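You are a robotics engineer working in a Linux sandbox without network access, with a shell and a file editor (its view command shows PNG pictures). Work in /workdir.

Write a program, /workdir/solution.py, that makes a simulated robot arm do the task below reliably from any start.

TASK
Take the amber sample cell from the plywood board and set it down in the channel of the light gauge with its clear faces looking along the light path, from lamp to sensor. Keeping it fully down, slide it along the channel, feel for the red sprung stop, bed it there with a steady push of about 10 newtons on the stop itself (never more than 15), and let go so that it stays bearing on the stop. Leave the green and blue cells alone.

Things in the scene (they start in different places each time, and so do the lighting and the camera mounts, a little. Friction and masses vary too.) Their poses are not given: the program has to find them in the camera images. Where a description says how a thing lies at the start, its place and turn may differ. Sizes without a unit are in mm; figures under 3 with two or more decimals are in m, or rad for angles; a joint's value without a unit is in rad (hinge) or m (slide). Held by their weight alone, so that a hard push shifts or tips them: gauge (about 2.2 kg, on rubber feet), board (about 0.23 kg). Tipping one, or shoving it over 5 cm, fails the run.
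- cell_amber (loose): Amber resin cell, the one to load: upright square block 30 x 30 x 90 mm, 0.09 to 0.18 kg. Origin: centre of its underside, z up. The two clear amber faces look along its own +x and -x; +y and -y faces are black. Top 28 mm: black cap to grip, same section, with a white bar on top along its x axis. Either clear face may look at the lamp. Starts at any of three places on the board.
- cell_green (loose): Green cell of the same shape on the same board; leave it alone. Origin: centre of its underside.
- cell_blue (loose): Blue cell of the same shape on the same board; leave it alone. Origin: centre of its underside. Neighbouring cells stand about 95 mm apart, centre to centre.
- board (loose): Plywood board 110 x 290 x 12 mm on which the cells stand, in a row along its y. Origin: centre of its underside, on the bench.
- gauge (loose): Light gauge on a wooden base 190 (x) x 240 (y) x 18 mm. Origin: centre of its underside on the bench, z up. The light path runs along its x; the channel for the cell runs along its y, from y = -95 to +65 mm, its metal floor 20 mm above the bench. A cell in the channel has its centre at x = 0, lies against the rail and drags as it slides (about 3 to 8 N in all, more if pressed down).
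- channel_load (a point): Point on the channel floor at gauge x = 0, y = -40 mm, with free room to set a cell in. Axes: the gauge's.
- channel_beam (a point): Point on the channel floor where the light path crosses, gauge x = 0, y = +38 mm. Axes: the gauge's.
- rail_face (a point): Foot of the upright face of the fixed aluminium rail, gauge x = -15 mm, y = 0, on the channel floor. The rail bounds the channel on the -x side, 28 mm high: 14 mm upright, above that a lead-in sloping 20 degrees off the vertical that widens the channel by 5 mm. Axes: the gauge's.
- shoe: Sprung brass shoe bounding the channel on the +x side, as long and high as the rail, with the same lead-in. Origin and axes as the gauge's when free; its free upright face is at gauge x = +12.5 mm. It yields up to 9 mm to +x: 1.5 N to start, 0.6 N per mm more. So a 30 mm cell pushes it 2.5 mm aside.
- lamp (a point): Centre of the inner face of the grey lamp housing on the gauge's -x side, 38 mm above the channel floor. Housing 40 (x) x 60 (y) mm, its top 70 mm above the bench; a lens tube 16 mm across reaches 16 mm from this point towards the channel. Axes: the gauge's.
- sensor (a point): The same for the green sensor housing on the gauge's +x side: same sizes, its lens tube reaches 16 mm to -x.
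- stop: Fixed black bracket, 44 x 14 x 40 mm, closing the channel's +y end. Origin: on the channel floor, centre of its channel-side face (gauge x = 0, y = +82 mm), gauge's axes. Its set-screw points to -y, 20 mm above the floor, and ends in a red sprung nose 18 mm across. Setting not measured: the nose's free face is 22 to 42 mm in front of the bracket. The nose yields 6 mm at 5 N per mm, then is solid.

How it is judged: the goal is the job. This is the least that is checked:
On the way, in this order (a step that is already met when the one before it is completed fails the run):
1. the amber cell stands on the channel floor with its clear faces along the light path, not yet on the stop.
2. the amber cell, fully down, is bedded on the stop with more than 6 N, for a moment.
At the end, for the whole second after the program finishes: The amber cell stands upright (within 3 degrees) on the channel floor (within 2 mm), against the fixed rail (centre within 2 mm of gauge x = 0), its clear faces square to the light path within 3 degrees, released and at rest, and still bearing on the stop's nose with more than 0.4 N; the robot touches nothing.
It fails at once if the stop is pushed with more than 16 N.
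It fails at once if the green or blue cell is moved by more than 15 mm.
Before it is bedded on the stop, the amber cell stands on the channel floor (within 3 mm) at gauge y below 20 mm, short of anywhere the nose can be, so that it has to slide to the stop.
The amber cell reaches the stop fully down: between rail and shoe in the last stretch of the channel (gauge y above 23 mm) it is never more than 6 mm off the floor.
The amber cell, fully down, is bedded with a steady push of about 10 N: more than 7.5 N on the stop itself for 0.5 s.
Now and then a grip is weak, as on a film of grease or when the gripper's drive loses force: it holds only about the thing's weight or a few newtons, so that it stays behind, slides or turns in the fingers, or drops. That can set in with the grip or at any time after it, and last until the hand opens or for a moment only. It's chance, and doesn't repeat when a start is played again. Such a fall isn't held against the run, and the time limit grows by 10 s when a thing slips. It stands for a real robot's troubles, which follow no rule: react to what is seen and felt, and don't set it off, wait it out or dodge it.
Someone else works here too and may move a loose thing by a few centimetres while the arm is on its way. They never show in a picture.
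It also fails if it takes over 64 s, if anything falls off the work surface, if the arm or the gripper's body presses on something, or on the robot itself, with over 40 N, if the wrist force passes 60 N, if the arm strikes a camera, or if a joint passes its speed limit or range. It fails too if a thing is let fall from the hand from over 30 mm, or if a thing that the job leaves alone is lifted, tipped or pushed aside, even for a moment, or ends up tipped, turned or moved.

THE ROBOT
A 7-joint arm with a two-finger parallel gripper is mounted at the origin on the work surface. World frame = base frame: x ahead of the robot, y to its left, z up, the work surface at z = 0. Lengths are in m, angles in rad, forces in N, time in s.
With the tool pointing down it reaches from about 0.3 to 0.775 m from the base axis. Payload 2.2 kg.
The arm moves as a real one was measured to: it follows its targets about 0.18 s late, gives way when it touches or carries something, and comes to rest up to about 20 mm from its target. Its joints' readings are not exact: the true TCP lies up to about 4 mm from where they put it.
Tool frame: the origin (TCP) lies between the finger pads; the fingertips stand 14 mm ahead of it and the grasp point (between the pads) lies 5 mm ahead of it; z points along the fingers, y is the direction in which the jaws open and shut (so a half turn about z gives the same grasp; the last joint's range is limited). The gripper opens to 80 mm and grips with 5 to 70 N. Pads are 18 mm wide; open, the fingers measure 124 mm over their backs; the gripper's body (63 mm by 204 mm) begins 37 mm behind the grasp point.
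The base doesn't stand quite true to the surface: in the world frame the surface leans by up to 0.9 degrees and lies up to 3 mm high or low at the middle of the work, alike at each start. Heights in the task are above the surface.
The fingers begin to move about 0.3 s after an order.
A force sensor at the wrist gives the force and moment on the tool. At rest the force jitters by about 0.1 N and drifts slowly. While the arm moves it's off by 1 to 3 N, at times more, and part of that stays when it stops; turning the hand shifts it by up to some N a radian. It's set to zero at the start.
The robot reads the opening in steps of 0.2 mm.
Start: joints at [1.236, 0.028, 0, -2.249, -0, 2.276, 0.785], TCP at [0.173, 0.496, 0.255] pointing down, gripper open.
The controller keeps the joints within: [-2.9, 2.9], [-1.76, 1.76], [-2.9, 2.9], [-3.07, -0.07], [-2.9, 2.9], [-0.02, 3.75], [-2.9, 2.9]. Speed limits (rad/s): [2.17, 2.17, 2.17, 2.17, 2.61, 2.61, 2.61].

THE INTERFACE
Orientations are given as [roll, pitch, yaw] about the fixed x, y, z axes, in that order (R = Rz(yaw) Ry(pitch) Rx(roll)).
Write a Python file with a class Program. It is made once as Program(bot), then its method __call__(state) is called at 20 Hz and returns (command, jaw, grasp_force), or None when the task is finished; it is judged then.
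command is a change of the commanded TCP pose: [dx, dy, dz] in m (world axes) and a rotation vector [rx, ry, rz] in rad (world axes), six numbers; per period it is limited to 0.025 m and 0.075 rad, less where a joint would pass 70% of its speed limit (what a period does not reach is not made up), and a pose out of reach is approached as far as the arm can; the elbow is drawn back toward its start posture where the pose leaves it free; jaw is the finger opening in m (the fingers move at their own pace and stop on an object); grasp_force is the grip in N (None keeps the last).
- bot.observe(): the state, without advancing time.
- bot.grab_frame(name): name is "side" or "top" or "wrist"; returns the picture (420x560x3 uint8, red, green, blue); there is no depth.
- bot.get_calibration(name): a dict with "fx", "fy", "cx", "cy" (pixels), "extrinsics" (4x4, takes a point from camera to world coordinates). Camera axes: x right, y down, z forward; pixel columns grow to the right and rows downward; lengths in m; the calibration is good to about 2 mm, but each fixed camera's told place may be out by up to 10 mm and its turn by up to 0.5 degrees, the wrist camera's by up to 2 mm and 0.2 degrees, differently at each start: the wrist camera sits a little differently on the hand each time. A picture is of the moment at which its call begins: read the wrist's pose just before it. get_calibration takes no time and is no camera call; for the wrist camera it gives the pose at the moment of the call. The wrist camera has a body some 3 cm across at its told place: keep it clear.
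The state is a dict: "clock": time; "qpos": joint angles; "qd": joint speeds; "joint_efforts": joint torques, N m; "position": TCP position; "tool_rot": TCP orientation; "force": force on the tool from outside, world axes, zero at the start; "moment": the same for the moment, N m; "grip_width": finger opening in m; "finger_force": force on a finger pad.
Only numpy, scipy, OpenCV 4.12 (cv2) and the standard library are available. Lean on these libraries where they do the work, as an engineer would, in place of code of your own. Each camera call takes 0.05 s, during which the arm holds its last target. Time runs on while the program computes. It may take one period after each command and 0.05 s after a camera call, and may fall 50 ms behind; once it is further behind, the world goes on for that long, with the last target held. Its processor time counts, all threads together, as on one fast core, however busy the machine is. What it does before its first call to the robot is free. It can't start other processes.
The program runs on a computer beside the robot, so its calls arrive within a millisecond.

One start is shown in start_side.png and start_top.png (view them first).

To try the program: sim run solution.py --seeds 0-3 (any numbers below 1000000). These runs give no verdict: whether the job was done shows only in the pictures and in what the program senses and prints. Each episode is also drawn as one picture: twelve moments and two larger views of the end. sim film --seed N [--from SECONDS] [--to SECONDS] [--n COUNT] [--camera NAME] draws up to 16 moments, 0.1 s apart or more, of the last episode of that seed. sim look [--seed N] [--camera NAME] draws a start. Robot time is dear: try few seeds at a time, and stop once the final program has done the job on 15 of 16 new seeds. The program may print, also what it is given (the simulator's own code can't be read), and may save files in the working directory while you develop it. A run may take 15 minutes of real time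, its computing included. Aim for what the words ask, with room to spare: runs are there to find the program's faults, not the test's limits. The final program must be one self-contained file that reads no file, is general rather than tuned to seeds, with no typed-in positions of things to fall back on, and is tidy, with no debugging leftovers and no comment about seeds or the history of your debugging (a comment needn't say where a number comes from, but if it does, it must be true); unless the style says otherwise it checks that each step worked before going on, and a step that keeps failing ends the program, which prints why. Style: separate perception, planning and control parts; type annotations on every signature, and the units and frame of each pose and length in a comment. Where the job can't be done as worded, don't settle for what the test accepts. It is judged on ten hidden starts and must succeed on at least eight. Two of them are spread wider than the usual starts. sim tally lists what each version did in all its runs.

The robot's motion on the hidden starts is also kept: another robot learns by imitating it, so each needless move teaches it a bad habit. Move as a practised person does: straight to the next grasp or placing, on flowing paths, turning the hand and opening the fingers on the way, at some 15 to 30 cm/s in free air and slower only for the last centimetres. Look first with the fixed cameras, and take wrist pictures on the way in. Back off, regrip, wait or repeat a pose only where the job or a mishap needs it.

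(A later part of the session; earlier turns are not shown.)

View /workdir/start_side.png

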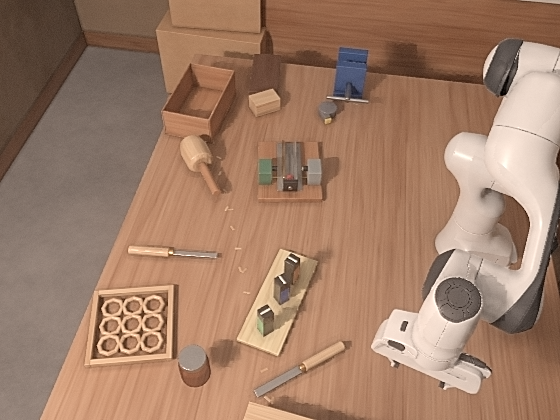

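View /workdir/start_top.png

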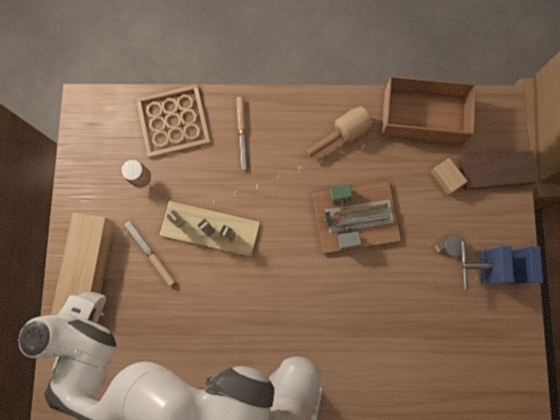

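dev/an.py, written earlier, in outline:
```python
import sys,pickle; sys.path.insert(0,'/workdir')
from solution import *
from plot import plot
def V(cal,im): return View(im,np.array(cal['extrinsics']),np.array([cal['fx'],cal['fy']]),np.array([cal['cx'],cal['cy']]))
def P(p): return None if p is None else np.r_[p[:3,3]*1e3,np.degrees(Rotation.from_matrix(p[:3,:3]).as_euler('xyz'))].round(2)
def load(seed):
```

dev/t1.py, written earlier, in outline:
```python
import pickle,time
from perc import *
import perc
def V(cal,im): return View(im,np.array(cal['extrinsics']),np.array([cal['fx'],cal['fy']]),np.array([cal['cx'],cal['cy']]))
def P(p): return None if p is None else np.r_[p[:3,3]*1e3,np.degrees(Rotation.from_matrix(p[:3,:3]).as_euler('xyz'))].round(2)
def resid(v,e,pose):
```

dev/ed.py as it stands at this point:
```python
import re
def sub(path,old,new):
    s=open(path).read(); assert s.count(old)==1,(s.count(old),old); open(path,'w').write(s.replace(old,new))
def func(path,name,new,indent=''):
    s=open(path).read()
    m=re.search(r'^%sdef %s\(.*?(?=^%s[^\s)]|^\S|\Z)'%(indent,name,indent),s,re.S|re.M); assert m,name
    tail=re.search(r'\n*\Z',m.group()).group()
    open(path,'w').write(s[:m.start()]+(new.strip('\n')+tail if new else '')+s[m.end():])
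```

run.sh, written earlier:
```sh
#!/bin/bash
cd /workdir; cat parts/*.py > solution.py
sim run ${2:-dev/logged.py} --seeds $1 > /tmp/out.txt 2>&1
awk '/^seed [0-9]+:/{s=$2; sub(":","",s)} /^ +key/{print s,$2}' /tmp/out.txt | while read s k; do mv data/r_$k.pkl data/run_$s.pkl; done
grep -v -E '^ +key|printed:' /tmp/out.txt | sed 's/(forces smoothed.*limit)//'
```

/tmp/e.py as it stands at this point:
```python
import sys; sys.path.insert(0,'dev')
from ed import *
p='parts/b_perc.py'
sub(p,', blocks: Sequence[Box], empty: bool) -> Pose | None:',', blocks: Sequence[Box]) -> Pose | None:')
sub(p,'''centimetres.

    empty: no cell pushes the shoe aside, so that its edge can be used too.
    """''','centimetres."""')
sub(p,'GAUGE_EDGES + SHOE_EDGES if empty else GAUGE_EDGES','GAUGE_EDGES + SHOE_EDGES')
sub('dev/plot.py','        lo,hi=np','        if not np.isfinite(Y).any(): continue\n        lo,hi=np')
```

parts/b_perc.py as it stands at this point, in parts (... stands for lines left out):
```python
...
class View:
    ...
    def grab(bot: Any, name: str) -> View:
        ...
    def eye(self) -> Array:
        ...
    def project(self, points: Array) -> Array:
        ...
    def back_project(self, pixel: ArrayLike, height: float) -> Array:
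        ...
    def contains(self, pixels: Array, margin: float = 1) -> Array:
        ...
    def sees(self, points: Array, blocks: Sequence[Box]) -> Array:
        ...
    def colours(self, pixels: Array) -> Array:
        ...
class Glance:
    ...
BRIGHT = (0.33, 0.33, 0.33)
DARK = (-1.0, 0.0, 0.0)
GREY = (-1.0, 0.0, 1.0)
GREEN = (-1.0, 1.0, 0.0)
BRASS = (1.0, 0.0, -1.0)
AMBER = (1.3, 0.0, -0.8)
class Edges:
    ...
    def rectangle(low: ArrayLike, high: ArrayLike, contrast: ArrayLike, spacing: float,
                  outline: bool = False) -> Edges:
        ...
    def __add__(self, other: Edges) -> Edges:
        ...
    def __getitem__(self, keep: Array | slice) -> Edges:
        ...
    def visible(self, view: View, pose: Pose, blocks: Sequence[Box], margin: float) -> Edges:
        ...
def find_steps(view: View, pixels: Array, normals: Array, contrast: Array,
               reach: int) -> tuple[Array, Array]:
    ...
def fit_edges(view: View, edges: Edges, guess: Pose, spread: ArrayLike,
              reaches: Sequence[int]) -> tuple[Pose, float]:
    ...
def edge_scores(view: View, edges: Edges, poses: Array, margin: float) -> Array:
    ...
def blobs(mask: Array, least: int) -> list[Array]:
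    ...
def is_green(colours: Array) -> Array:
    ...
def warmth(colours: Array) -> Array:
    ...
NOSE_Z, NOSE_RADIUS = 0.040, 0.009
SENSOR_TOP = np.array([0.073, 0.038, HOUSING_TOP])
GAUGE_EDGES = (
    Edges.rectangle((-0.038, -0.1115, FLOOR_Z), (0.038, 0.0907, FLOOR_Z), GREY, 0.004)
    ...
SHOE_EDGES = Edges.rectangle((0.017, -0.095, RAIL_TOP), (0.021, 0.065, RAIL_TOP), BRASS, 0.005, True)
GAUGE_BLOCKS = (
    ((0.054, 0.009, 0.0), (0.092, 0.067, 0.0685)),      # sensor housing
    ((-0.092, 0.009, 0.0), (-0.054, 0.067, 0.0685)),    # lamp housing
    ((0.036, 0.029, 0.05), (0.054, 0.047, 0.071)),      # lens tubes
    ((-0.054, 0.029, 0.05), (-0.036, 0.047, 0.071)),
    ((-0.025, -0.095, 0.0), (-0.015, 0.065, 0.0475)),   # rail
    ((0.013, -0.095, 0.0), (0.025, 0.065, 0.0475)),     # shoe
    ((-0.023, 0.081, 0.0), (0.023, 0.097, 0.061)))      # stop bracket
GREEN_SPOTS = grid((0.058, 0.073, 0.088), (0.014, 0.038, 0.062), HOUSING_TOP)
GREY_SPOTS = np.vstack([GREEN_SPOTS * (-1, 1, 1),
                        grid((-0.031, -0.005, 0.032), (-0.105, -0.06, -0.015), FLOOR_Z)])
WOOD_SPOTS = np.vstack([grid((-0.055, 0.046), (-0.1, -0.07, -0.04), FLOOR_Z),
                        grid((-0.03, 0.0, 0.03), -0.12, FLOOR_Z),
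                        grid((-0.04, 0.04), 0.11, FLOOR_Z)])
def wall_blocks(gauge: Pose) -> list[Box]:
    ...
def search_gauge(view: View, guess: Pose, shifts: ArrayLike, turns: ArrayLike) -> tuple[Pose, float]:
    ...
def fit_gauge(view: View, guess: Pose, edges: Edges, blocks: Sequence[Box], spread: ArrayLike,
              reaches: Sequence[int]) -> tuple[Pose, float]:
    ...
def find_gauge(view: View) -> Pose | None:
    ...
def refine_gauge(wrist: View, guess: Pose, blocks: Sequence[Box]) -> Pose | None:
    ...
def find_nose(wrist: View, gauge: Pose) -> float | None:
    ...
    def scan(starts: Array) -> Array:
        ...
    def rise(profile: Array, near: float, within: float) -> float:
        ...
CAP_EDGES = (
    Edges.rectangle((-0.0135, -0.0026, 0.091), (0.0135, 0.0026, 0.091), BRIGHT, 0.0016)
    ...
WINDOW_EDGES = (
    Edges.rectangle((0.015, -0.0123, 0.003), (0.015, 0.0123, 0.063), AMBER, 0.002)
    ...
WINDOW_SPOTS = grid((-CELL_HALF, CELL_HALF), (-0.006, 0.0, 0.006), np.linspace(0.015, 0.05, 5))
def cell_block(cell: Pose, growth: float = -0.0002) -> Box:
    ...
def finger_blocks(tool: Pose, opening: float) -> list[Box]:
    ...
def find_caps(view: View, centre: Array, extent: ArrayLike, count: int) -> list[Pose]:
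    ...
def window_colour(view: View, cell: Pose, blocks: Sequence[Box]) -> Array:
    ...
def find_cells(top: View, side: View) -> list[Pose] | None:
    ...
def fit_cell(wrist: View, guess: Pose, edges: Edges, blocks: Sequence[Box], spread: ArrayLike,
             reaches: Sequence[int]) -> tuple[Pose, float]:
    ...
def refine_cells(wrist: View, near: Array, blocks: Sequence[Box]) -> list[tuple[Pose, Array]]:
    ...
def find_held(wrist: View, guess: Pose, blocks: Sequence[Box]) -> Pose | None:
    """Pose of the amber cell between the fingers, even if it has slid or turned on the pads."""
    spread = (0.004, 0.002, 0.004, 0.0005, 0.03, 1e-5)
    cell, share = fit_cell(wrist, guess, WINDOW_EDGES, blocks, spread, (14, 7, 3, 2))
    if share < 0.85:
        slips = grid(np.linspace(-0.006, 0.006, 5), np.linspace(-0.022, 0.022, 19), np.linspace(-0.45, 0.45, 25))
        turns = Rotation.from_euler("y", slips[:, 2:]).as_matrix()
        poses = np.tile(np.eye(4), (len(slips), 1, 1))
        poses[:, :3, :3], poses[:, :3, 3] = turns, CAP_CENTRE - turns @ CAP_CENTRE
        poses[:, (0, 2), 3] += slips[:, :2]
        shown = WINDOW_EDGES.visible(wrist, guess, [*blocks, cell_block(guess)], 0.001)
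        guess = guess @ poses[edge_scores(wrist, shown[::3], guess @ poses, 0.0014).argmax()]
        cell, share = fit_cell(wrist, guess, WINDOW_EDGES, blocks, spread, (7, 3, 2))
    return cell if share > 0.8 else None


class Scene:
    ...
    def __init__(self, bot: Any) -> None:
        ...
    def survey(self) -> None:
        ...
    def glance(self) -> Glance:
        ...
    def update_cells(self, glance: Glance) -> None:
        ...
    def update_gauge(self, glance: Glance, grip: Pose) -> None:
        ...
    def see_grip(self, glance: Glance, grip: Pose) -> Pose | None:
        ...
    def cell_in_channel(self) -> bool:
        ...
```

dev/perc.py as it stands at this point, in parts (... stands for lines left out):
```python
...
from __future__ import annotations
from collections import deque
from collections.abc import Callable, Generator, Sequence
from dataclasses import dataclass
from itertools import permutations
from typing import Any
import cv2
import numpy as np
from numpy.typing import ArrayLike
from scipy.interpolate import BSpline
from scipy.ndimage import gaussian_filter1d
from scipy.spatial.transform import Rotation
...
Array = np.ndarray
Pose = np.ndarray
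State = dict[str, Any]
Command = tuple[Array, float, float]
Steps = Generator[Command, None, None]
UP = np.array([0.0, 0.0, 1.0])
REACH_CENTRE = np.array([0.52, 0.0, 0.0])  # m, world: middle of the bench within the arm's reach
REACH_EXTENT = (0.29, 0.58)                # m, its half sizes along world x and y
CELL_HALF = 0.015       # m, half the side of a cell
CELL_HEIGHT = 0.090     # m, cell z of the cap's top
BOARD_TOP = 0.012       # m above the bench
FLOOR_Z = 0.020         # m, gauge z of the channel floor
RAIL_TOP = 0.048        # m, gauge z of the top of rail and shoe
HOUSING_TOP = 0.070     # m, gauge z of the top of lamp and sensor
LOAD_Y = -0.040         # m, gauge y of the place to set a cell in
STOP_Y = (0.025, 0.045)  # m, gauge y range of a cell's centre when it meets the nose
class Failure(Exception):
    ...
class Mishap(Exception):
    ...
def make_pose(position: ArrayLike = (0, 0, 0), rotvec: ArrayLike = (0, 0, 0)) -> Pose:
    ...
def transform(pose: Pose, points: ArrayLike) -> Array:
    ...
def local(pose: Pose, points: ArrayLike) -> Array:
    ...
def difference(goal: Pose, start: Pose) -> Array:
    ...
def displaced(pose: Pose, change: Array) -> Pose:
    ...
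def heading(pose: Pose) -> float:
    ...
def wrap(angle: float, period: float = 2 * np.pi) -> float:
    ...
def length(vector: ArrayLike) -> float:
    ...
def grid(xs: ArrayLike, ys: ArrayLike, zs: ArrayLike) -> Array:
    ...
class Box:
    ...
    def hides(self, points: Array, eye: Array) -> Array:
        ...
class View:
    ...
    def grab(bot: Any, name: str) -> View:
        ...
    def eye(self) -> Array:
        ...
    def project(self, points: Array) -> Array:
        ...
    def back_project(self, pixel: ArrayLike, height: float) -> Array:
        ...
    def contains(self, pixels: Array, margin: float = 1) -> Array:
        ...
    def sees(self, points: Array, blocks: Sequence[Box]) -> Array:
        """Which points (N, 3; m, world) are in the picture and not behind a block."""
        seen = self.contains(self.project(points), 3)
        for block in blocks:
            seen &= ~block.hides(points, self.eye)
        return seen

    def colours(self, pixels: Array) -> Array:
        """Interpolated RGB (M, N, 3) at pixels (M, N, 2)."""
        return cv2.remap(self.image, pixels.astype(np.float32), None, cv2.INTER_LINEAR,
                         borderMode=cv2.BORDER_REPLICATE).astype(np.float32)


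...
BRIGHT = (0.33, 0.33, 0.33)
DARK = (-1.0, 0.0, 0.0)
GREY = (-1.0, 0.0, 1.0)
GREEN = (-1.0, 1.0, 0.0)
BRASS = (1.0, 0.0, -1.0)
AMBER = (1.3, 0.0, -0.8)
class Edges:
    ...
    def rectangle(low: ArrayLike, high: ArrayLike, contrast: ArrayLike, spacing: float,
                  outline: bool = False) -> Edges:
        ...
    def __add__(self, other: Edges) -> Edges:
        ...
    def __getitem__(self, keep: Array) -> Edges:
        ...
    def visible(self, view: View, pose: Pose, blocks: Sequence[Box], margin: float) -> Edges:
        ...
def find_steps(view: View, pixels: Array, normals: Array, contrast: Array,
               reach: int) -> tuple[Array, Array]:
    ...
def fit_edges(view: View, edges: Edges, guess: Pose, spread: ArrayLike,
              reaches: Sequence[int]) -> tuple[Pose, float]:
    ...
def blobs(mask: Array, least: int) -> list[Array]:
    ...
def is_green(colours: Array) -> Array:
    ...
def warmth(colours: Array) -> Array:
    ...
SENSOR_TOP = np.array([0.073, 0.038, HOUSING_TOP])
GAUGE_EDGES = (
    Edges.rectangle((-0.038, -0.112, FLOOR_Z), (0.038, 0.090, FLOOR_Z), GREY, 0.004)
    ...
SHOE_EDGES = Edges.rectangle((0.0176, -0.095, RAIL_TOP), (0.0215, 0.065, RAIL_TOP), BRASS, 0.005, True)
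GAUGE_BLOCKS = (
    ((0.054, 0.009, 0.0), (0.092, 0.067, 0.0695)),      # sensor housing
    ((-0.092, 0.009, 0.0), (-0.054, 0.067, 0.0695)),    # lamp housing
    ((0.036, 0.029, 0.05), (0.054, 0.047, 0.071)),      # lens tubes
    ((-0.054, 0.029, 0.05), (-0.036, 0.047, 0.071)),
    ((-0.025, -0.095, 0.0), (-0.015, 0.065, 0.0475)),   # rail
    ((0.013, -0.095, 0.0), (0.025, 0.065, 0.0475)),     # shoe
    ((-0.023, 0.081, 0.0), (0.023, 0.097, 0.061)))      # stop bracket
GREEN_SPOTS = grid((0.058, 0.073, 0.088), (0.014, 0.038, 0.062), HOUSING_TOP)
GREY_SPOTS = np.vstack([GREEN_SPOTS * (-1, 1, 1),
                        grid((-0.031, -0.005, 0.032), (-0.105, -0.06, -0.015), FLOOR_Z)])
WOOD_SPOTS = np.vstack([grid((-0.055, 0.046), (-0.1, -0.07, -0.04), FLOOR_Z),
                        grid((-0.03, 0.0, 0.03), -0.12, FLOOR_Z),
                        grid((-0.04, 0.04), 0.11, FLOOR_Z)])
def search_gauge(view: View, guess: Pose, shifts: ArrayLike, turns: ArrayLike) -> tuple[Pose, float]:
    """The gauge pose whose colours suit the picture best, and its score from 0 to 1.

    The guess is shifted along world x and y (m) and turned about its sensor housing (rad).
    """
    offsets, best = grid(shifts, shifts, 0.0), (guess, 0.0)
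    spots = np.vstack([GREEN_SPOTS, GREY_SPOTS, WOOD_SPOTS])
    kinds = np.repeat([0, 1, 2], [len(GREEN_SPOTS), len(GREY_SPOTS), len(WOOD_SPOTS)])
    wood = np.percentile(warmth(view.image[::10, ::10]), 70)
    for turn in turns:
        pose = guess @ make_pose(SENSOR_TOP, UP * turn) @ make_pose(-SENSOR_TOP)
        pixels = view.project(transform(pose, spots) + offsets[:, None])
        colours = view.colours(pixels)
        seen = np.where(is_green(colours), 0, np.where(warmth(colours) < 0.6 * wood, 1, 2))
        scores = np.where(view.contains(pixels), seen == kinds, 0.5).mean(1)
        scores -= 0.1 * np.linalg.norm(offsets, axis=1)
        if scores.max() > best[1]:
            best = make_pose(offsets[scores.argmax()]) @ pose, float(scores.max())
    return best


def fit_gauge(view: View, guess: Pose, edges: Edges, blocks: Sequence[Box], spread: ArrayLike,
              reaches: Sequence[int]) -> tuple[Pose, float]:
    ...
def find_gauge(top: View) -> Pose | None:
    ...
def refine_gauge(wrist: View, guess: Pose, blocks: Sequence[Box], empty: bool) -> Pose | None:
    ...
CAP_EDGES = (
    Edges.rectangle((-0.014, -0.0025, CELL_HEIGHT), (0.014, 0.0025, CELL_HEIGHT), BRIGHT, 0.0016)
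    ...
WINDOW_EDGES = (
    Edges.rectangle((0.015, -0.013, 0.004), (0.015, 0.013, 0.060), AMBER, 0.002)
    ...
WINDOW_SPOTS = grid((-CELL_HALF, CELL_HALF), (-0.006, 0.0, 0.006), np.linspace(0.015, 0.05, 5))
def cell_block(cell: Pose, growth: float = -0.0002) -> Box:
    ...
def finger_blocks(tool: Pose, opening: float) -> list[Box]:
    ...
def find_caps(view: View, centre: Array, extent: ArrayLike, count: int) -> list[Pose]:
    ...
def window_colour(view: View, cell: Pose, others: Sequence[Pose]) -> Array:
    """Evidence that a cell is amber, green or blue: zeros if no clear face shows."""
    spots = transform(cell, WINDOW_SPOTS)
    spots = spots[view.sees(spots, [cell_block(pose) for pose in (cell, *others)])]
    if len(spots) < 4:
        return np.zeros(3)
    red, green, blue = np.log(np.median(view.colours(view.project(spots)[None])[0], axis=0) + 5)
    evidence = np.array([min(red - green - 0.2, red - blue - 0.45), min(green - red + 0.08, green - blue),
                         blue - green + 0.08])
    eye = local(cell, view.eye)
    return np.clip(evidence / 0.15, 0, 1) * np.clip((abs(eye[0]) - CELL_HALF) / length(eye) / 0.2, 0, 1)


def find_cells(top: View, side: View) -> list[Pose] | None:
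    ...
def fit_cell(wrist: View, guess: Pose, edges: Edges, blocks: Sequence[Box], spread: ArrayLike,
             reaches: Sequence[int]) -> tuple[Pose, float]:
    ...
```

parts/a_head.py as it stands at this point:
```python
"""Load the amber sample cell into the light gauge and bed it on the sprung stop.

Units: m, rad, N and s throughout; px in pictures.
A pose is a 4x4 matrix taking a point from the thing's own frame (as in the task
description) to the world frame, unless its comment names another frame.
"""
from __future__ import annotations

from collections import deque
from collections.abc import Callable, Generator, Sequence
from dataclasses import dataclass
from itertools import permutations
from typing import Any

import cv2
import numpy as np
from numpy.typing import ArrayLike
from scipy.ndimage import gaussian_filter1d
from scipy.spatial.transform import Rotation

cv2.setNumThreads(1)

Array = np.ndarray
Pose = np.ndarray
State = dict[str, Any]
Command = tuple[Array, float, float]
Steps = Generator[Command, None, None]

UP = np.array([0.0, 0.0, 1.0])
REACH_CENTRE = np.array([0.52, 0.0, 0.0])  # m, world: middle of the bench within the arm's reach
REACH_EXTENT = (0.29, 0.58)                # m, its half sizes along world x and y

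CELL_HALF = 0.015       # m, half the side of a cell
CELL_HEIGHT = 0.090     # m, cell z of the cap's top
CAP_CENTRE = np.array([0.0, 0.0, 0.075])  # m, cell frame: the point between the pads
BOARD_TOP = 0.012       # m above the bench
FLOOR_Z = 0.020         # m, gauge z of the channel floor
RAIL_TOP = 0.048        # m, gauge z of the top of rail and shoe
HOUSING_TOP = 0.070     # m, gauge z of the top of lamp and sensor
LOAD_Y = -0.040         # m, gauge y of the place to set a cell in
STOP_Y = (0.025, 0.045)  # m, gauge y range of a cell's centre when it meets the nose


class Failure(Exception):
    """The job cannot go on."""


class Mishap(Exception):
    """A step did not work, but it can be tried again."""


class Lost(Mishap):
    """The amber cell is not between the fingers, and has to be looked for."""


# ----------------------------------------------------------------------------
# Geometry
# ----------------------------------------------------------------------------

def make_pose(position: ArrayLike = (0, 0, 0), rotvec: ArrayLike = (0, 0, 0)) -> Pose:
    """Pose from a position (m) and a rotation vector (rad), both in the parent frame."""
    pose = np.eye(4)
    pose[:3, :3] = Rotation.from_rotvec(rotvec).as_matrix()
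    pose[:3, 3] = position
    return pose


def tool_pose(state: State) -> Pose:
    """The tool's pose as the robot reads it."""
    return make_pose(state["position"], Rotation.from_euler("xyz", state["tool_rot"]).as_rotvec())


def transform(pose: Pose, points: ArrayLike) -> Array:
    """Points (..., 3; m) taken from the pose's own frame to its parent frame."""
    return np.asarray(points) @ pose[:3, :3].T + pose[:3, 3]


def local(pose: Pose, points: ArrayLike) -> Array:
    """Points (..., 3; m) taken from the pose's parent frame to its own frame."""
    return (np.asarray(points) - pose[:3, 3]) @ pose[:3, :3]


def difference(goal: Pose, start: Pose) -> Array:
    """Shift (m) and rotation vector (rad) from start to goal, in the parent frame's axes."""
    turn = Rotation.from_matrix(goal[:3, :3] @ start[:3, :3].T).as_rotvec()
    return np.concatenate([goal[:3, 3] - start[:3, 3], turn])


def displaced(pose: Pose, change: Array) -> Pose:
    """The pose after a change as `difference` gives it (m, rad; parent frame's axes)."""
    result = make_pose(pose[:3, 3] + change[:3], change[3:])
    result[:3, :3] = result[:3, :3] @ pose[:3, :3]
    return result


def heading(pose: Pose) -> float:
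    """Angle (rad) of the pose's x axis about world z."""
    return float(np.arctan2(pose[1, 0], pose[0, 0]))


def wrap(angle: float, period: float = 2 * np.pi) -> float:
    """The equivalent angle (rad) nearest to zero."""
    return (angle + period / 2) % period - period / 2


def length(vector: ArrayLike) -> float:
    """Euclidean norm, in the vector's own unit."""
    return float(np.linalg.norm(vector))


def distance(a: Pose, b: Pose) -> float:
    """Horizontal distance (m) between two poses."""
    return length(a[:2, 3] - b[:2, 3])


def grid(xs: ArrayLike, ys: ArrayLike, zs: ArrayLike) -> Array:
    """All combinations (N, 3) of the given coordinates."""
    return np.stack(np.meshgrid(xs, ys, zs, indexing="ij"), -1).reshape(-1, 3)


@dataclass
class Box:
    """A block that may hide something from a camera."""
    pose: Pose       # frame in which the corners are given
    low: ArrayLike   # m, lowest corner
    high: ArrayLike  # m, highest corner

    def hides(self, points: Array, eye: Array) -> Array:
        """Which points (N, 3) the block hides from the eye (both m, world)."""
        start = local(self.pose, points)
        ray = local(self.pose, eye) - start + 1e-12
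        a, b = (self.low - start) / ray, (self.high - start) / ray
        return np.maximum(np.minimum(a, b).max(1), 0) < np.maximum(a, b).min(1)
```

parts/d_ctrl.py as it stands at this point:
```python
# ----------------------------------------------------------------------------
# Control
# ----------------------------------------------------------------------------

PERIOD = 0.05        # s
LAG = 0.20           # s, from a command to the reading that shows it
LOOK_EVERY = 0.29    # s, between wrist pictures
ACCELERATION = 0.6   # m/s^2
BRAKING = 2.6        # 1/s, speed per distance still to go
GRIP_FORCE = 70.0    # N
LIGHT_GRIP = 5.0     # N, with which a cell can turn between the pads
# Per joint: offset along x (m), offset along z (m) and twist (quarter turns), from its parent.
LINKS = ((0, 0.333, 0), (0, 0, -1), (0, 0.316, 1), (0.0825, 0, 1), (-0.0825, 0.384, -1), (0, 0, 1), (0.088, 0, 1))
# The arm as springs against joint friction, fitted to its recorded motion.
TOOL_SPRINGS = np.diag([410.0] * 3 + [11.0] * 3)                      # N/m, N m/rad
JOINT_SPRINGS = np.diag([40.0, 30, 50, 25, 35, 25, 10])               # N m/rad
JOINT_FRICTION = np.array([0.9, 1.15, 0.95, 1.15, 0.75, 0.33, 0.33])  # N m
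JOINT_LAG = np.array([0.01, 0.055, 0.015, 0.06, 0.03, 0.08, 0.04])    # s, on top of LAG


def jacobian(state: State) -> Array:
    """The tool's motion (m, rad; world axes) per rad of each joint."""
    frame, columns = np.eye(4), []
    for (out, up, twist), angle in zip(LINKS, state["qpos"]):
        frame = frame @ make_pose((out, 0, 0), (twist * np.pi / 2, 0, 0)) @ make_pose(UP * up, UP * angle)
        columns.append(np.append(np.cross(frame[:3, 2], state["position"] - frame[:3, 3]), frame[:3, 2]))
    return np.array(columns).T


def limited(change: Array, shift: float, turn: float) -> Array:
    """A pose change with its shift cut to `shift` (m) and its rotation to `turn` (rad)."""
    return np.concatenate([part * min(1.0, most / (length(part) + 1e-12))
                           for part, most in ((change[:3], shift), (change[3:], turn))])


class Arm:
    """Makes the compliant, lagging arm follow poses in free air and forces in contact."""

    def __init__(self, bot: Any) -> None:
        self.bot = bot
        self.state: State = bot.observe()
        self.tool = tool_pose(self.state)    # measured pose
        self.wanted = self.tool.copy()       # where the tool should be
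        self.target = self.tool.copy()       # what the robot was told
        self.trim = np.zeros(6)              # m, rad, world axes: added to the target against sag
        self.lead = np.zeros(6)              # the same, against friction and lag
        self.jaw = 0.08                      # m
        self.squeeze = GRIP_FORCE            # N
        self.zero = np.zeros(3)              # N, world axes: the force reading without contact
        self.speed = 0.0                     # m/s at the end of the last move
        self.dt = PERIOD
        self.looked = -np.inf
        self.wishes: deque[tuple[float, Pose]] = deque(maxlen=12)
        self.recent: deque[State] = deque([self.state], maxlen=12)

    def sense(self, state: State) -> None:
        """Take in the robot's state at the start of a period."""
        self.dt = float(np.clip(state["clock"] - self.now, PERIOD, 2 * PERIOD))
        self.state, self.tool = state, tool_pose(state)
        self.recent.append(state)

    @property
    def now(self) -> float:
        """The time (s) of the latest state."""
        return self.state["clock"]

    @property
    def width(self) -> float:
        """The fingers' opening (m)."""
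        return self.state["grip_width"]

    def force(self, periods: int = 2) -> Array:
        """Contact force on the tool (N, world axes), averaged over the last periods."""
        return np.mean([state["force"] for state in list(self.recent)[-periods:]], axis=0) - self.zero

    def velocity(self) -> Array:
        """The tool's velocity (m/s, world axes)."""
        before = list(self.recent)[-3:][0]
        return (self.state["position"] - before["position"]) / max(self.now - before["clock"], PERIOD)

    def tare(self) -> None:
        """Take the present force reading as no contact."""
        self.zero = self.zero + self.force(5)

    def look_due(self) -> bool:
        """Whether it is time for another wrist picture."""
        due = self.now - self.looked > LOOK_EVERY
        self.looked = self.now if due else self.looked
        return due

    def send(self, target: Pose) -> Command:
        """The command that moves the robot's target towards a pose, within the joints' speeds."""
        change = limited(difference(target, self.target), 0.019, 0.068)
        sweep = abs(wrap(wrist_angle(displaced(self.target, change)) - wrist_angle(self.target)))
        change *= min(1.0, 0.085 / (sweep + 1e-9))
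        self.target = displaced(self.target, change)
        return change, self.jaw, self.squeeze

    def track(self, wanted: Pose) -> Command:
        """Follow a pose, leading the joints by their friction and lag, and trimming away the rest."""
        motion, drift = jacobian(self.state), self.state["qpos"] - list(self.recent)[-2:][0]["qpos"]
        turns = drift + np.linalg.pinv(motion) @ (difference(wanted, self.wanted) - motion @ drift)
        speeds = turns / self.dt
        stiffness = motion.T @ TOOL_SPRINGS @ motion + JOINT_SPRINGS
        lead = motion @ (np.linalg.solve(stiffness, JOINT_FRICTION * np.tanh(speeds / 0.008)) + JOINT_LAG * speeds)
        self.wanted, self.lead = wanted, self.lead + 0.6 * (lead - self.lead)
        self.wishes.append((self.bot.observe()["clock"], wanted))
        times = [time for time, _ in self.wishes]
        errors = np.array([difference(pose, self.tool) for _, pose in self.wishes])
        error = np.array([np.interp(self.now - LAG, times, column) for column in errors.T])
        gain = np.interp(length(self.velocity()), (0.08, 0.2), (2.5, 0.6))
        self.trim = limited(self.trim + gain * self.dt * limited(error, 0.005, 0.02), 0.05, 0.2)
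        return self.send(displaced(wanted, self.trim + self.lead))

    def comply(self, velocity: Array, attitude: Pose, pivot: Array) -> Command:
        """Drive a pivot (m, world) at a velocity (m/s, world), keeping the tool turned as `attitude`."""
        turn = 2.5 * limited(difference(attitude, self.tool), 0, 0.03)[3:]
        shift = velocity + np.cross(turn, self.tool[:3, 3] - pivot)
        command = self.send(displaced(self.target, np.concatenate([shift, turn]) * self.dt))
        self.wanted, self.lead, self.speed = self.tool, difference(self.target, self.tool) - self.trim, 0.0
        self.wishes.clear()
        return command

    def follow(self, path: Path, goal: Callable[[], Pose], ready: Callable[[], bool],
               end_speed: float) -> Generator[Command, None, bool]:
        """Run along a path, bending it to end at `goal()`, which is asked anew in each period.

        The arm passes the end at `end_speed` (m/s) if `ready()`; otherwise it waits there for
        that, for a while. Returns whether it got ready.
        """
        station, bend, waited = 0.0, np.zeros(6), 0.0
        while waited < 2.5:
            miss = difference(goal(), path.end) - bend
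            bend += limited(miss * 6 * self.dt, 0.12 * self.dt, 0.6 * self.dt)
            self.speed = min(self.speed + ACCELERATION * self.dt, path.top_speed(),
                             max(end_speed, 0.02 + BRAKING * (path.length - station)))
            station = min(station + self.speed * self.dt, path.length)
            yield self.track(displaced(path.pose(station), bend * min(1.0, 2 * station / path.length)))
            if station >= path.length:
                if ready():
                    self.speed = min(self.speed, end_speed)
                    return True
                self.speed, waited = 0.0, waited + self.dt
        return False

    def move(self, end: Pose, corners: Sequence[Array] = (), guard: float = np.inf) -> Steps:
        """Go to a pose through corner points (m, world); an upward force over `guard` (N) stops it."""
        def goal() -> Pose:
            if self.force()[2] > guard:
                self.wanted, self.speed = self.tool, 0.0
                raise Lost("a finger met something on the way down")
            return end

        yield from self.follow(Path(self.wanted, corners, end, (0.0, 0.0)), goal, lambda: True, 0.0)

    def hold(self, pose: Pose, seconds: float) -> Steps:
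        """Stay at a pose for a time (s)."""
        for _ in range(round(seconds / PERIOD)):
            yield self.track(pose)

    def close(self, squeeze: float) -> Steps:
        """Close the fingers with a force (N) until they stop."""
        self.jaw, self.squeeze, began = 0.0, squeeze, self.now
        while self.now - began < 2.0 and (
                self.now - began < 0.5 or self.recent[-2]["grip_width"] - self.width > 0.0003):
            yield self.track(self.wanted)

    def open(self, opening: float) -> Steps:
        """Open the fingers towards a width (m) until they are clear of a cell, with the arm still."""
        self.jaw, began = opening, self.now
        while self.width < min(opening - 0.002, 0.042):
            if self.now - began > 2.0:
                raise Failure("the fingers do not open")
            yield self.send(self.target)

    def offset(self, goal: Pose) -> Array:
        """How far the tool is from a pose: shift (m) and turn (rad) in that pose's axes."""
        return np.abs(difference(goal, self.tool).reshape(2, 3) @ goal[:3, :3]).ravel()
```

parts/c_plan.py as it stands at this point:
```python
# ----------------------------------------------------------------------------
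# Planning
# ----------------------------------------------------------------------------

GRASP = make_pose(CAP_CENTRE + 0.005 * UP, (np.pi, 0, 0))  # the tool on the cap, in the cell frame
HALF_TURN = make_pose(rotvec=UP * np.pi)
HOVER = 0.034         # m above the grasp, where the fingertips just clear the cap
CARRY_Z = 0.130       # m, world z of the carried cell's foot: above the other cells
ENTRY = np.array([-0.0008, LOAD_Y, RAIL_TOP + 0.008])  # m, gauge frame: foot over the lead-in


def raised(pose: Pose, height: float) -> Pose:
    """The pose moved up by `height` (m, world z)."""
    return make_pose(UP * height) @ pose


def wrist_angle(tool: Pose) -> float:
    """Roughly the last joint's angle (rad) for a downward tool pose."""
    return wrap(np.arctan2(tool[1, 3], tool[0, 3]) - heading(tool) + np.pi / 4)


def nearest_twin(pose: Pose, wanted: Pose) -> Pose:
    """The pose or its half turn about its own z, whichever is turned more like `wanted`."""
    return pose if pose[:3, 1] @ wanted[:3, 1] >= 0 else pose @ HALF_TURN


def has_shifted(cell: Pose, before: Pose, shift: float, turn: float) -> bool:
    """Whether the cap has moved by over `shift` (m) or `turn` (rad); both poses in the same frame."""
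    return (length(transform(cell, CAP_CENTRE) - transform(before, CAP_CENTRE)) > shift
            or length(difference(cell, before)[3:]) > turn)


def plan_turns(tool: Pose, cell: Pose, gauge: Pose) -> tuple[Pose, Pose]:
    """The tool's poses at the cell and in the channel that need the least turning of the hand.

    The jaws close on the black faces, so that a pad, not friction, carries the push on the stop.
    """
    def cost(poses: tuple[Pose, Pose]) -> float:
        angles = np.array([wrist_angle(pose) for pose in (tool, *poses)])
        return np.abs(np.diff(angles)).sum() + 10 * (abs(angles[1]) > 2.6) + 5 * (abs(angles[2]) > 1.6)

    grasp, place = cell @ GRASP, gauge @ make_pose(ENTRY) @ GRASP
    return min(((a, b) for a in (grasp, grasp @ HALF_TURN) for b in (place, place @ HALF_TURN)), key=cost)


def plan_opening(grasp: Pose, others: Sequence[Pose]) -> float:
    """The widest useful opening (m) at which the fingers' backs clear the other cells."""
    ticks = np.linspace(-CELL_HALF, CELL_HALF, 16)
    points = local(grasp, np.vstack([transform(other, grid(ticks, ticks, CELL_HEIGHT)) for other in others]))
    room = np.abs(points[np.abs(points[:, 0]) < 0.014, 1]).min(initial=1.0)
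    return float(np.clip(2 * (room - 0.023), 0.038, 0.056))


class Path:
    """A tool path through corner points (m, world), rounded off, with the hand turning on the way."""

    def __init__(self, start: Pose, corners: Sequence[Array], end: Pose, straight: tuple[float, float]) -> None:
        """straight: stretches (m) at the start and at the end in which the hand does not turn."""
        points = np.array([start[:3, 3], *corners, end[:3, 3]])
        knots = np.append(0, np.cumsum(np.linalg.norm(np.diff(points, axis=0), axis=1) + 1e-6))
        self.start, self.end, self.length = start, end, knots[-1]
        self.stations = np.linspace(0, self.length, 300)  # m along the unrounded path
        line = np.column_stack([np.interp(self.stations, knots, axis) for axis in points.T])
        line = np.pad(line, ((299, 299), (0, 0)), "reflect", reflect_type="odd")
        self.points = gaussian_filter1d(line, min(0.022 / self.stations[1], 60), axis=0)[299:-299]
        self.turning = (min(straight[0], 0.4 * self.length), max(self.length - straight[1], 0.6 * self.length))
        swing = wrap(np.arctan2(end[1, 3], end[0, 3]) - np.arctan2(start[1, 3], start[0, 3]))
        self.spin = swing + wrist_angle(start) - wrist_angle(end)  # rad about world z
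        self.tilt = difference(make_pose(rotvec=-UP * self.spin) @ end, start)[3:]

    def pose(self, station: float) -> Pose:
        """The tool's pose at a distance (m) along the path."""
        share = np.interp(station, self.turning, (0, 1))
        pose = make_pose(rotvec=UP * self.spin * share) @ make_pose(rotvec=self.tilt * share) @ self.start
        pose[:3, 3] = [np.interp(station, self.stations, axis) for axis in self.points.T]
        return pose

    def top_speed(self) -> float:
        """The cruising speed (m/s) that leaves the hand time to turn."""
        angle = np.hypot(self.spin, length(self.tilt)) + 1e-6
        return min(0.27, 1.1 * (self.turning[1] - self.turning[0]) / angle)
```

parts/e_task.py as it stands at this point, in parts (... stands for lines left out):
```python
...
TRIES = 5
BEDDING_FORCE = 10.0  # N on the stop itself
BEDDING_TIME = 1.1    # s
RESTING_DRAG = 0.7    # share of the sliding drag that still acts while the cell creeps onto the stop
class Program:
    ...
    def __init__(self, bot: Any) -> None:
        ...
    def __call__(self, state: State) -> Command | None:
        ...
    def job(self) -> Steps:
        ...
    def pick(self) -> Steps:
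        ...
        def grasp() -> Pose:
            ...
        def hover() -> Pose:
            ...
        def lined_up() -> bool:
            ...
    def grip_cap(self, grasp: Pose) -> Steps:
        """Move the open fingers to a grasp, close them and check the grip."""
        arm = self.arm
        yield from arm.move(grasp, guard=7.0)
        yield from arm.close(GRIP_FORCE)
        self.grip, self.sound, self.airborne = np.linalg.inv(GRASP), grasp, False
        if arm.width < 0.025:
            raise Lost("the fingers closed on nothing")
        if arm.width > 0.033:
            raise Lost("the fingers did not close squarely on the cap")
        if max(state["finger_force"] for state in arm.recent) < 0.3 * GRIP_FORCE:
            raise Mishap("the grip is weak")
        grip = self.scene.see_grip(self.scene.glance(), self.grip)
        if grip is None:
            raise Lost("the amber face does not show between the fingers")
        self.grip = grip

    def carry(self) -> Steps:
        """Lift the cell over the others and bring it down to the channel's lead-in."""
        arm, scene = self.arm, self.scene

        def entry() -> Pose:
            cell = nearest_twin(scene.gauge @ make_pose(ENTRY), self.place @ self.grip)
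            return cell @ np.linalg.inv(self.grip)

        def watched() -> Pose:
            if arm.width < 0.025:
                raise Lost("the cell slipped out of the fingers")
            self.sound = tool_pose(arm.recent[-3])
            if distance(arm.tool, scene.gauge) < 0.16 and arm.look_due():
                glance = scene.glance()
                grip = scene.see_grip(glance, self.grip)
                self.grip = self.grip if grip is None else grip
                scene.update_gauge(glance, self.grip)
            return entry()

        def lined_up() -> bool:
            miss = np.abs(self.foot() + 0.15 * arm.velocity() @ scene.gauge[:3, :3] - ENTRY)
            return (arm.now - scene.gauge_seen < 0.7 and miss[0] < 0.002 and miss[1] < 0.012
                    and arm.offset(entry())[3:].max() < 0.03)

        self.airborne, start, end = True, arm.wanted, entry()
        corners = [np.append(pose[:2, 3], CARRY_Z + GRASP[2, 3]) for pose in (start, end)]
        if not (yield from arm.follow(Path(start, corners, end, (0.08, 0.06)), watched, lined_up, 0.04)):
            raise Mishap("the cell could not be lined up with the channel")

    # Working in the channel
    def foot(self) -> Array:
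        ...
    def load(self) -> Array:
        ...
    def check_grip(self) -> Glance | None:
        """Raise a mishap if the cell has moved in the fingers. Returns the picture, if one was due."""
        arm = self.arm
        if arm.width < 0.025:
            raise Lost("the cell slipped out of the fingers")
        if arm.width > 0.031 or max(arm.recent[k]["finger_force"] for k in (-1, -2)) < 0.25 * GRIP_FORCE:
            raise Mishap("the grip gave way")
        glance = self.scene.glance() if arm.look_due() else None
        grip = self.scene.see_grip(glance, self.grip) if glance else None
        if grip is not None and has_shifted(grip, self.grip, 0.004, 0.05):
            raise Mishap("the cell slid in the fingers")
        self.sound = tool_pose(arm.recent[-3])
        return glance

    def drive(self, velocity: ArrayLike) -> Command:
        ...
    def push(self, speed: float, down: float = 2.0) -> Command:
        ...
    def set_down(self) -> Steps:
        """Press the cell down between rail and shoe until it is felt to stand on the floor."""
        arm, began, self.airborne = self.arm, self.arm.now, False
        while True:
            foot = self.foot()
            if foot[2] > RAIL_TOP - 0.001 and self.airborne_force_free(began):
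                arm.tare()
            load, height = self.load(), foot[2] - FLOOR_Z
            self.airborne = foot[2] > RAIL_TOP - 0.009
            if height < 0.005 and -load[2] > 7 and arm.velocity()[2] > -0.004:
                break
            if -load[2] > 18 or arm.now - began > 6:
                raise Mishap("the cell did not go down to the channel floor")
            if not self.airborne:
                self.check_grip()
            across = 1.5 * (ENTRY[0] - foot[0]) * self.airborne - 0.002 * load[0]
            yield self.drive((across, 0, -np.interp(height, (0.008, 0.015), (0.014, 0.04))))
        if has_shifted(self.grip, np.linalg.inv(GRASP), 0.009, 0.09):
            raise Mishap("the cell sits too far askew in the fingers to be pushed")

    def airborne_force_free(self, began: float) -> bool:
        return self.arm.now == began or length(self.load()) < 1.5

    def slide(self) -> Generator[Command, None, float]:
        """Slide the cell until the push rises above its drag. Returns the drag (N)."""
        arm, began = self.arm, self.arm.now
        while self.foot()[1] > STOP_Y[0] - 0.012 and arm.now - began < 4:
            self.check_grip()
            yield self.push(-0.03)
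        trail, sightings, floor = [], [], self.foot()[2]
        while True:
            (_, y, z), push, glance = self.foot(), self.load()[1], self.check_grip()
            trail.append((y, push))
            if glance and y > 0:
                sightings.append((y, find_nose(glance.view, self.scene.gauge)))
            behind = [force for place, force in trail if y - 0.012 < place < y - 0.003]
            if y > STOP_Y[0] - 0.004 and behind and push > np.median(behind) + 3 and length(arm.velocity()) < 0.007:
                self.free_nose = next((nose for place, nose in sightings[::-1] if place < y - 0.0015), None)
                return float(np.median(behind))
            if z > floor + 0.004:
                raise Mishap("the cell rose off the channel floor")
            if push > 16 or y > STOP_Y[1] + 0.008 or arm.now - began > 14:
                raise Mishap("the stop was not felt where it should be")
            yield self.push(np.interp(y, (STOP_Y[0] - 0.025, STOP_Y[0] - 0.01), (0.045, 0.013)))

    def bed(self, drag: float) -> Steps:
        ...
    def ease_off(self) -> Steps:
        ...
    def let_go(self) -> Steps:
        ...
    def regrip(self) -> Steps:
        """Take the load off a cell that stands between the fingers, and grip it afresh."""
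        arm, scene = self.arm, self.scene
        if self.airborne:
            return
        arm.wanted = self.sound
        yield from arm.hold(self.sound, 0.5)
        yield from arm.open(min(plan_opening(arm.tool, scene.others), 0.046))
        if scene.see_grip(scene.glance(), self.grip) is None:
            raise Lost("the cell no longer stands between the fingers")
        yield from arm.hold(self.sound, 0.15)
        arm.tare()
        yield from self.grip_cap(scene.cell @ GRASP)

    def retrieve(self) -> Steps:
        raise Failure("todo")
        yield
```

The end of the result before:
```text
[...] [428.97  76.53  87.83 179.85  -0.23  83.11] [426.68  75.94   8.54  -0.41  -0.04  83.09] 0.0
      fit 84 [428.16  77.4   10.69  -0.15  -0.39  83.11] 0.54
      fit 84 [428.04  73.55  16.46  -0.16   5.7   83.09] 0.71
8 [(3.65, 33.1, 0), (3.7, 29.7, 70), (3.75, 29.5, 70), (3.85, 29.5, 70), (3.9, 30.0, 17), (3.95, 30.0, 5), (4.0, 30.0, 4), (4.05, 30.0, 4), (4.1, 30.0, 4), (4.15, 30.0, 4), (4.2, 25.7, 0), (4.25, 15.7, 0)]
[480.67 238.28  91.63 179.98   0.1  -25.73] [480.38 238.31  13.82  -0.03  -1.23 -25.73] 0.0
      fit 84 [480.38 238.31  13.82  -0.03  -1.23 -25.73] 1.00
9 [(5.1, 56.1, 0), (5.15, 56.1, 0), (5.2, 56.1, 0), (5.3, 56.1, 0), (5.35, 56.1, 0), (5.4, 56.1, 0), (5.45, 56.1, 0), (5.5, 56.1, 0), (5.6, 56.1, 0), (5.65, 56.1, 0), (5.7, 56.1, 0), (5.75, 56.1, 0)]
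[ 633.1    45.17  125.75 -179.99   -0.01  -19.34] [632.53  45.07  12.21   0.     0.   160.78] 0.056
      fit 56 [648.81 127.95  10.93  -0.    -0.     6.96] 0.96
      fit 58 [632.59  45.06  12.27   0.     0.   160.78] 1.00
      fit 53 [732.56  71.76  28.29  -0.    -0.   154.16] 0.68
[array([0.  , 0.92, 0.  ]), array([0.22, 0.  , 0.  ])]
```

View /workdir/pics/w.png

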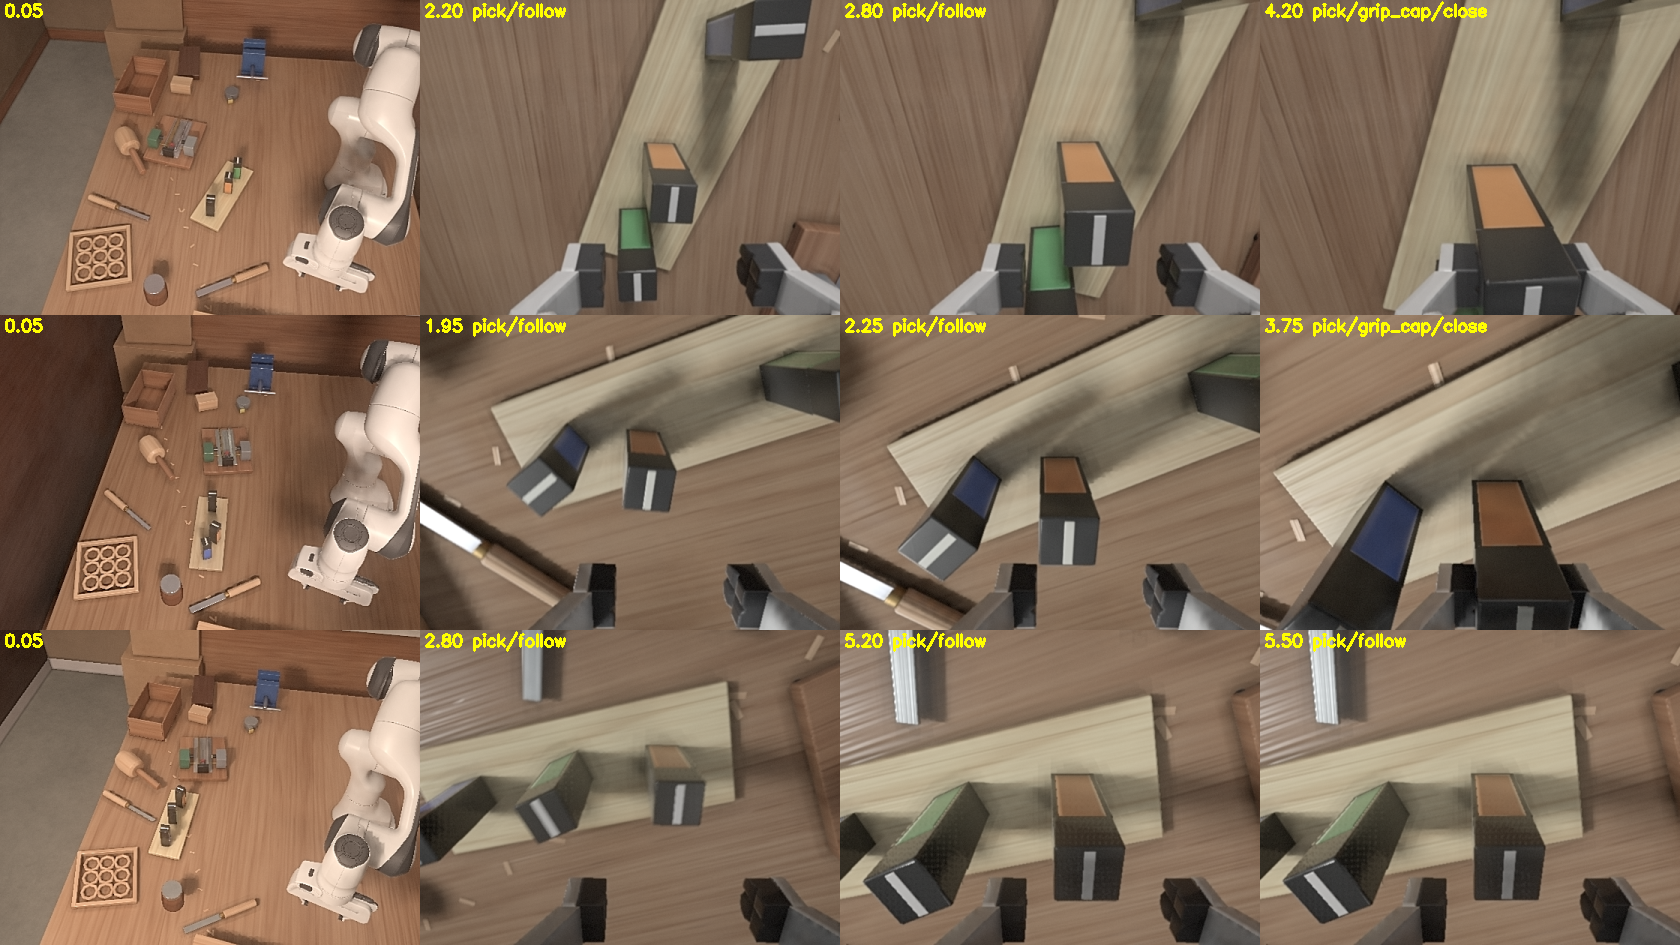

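```bash
cd /workdir; cat > dev/t13.py <<'E'
from an import *
from t1 import resid
L,pics=load(4); st,cal,im,_,_=pics[-2]; tool=tool_pose(st); v=V(cal,im)
for sp in ((.004,.002,.004,.0005,.03,1e-5),(.004,.002,.004,.003,.03,.003),(.004,.002,.004,.03,.03,.03)):
    c,s=fit_cell(v,tool@np.linalg.inv(GRASP),WINDOW_EDGES,[],sp,(14,7,3,2)); print(P(np.linalg.inv(tool)@c@GRASP),s)
resid(v,WINDOW_EDGES.visible(v,c,[cell_block(c)],.001),c)
for seed in range(10):
    L,pics=load(seed); A=[l for l in L if l['phase'].startswith('pick/follow')][-1]['cell']; o={0:[],1:[]}
    for st,cal,im,n,ph in pics:
        if n!='wrist' or ph!='pick/follow' or st['clock']>3.5: continue
        v=V(cal,im); b=finger_blocks(tool_pose(st),st['grip_width'])
        for c,e in refine_cells(v,A[:3,3],b):
            sp=transform(c,WINDOW_SPOTS); sp=sp[v.sees(sp,b+[cell_block(c)])]
            if len(sp)<4: continue
            r,g,bl=np.log(np.median(v.colours(v.project(sp)[None])[0],0)+5); eye=local(c,v.eye)
            o[int(distance(c,A)<.04)].append('%.2f/%.2f@%.2f'%(r-g,r-bl,(abs(eye[0])-.015)/length(eye)))
    print(seed,'AMBER',*o[1],' OTHER',*o[0])
E
python3 dev/t13.py
```

```text
[ 0.23 -1.12 -2.87  0.    0.16  0.  ] 0.5357142857142857
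[ 0.32 -1.08 -2.98  0.04  0.14 -0.03] 0.5714285714285714
[-0.5   1.63 -1.83  3.11  0.42 -0.21] 1.0
     [ 15.  -12.3   0. ] 30 inward mm 0.02 px 0.05 sd 0.10 w 1.00
     [15.  0.  3.] 12 inward mm -0.00 px -0.00 sd 0.10 w 1.00
     [15.  0. 63.] 12 inward mm -0.02 px -0.04 sd 0.05 w 1.00
     [15.  12.3  0. ] 30 inward mm 0.00 px 0.00 sd 0.06 w 1.00
0 AMBER 0.30/0.61@0.20 0.33/0.66@0.28 0.33/0.69@0.31  OTHER -0.21/0.07@0.25 0.05/0.18@0.01 -0.03/0.21@0.10 -0.07/0.20@0.15
1 AMBER 0.09/0.22@0.02 0.25/0.53@0.26 0.27/0.57@0.32  OTHER 0.03/0.08@0.17 0.00/-0.12@0.36 -0.03/-0.18@0.41
2 AMBER 0.30/0.62@0.35  OTHER -0.26/0.08@0.40 0.02/-0.04@0.08
3 AMBER 0.23/0.47@0.09 0.33/0.64@0.30  OTHER
4 AMBER 0.30/0.66@0.44 0.28/0.60@0.29 0.27/0.58@0.26 0.28/0.62@0.32  OTHER 0.01/-0.06@0.38 -0.32/0.00@0.50 0.03/0.01@0.26 -0.33/0.00@0.49
5 AMBER 0.28/0.57@0.28 0.28/0.58@0.26 0.28/0.60@0.28  OTHER 0.08/0.30@0.00
6 AMBER 0.13/0.30@0.02 0.30/0.56@0.22 0.28/0.53@0.29  OTHER -0.10/0.20@0.13
7 AMBER 0.32/0.61@0.23 0.33/0.65@0.31  OTHER 0.01/0.25@0.06 0.10/0.15@0.07 0.08/0.05@0.16 -0.16/0.20@0.56
8 AMBER 0.07/0.21@-0.00 0.31/0.61@0.22 0.36/0.71@0.31  OTHER -0.07/-0.34@0.27
9 AMBER 0.18/0.41@0.22 0.22/0.48@0.31 0.24/0.50@0.32  OTHER -0.06/0.16@0.15 -0.08/0.14@0.17 -0.10/0.15@0.19
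```

```bash
cd /workdir; cat > /tmp/e.py <<'E'
import sys; sys.path.insert(0,'dev')
from ed import *
p='parts/b_perc.py'
sub(p,'(0.004, 0.002, 0.004, 0.0005, 0.03, 1e-5)','(0.004, 0.004, 0.004, 0.03, 0.03, 0.0005)')
sub(p,'''    def colours(self''','''    @cached_property
    def wood(self) -> float:
        """The `warmth` of the bench in this picture's light."""
        return float(np.clip(np.percentile(warmth(self.image[::10, ::10]), 70), 0.38, 0.6))

    def colours(self''')
sub(p,'    wood = np.percentile(warmth(view.image[::10, ::10]), 70)\n','')
sub(p,'< 0.6 * wood','< 0.6 * view.wood')
sub(p,'''np.array([min(red - green - 0.2, red - blue - 0.45), min(green - red + 0.08, green - blue),
                         blue - green + 0.08])''','''np.array([min(red - green - 0.3 * view.wood, red - blue - 0.75 * view.wood),
                         min(green - red + 0.08, green - blue), blue - green + 0.08])''')
sub('parts/a_head.py','from itertools','from functools import cached_property\nfrom itertools')
p='parts/d_ctrl.py'
sub(p,'''    def force(self''','''    def grip_is_weak(self) -> bool:
        """Whether the pads press with far less than the full grip force."""
        return self.state["finger_force"] < 0.25 * GRIP_FORCE

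    def force(self''')
p='parts/c_plan.py'
sub(p,'class Path:','''def plan_lookouts(tool: Pose, cell: Pose) -> list[Pose]:
    """Tool poses from which to look for a cell lost at a pose, nearest first."""
    down = make_pose(np.append(cell[:2, 3], 0), UP * heading(tool)) @ make_pose(rotvec=(np.pi, 0, 0))
    return [make_pose(offset) @ down for offset in ((0, 0, max(tool[2, 3], 0.16)), (-0.07, -0.07, 0.26),
                                                    (-0.07, 0.07, 0.26))]


class Path:''')
p='parts/e_task.py'
sub(p,'if max(state["finger_force"] for state in arm.recent) < 0.3 * GRIP_FORCE:','if arm.grip_is_weak():')
sub(p,'max(arm.recent[k]["finger_force"] for k in (-1, -2)) < 0.25 * GRIP_FORCE','arm.grip_is_weak()')
sub(p,'''            self.sound = tool_pose(arm.recent[-3])
            if distance''','''            self.airborne = self.airborne or arm.wanted[2, 3] > start[2, 3] + 0.02
            if arm.grip_is_weak() and not self.airborne:
                raise Mishap("the grip gave way")
            scene.cell = arm.tool @ self.grip
            if distance''')
sub(p,'self.airborne, start, end = True, arm.wanted, entry()','start, end = arm.wanted, entry()')
sub(p,'''        arm, began, self.airborne = self.arm, self.arm.now, False
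        while True:
            foot = self.foot()
            if foot[2] > RAIL_TOP - 0.001 and self.airborne_force_free(began):
''','''        arm, began = self.arm, self.arm.now
        while True:
            foot = self.foot()
            if foot[2] > RAIL_TOP + 0.002:
''')
sub(p,'''            raise Mishap("the cell could not be lined up with the channel")
''','''            raise Mishap("the cell could not be lined up with the channel")
        arm.tare()
''')
func(p,'airborne_force_free','','    ')
sub(p,'        arm.wanted = self.sound\n','        arm.wanted, arm.speed = self.sound, 0.0\n')
func(p,'retrieve','''
    def retrieve(self) -> Steps:
        """Look for a lost cell around where it last was, and pick it up again."""
        arm, scene = self.arm, self.scene
        if 0.025 < arm.width < 0.045 and arm.jaw == 0.0:
            yield from arm.open(plan_opening(arm.tool, scene.others))
        scene.cell = make_pose(np.append(scene.cell[:2, 3], BOARD_TOP))
        for lookout in plan_lookouts(arm.wanted, scene.cell):
            yield from arm.move(lookout)
            arm.jaw, glance = 0.056, scene.glance()
            scene.update_cells(glance)
            if scene.cell_seen == glance.time:
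                yield from self.pick()
                return
        raise Failure("the amber cell is not seen standing anywhere near where it was lost")
''','    ')
E
python3 /tmp/e.py; dev/run.sh 8-9 | grep -v drawn
```

```text
seed 8: ran (18.65 s)
  peaks : {'wrist_N': 12.84, 'joint_speed': 0.37}; upsets: ['gauge was moved 16 mm at 6.3 s']
    Bedded with a push of 12.8 N; the sliding drag was 4.3 N.
    The nose stays pressed in by 0.61 mm.
    Done: the amber cell is bedded on the stop and released.
seed 9: ran (20.1 s)
  peaks : {'wrist_N': 13.62, 'joint_speed': 0.34}; upsets: ['gauge was moved 22 mm at 6.3 s']
    Bedded with a push of 14.0 N; the sliding drag was 6.3 N.
    The nose stays pressed in by 0.49 mm.
    Done: the amber cell is bedded on the stop and released.
2 run
```

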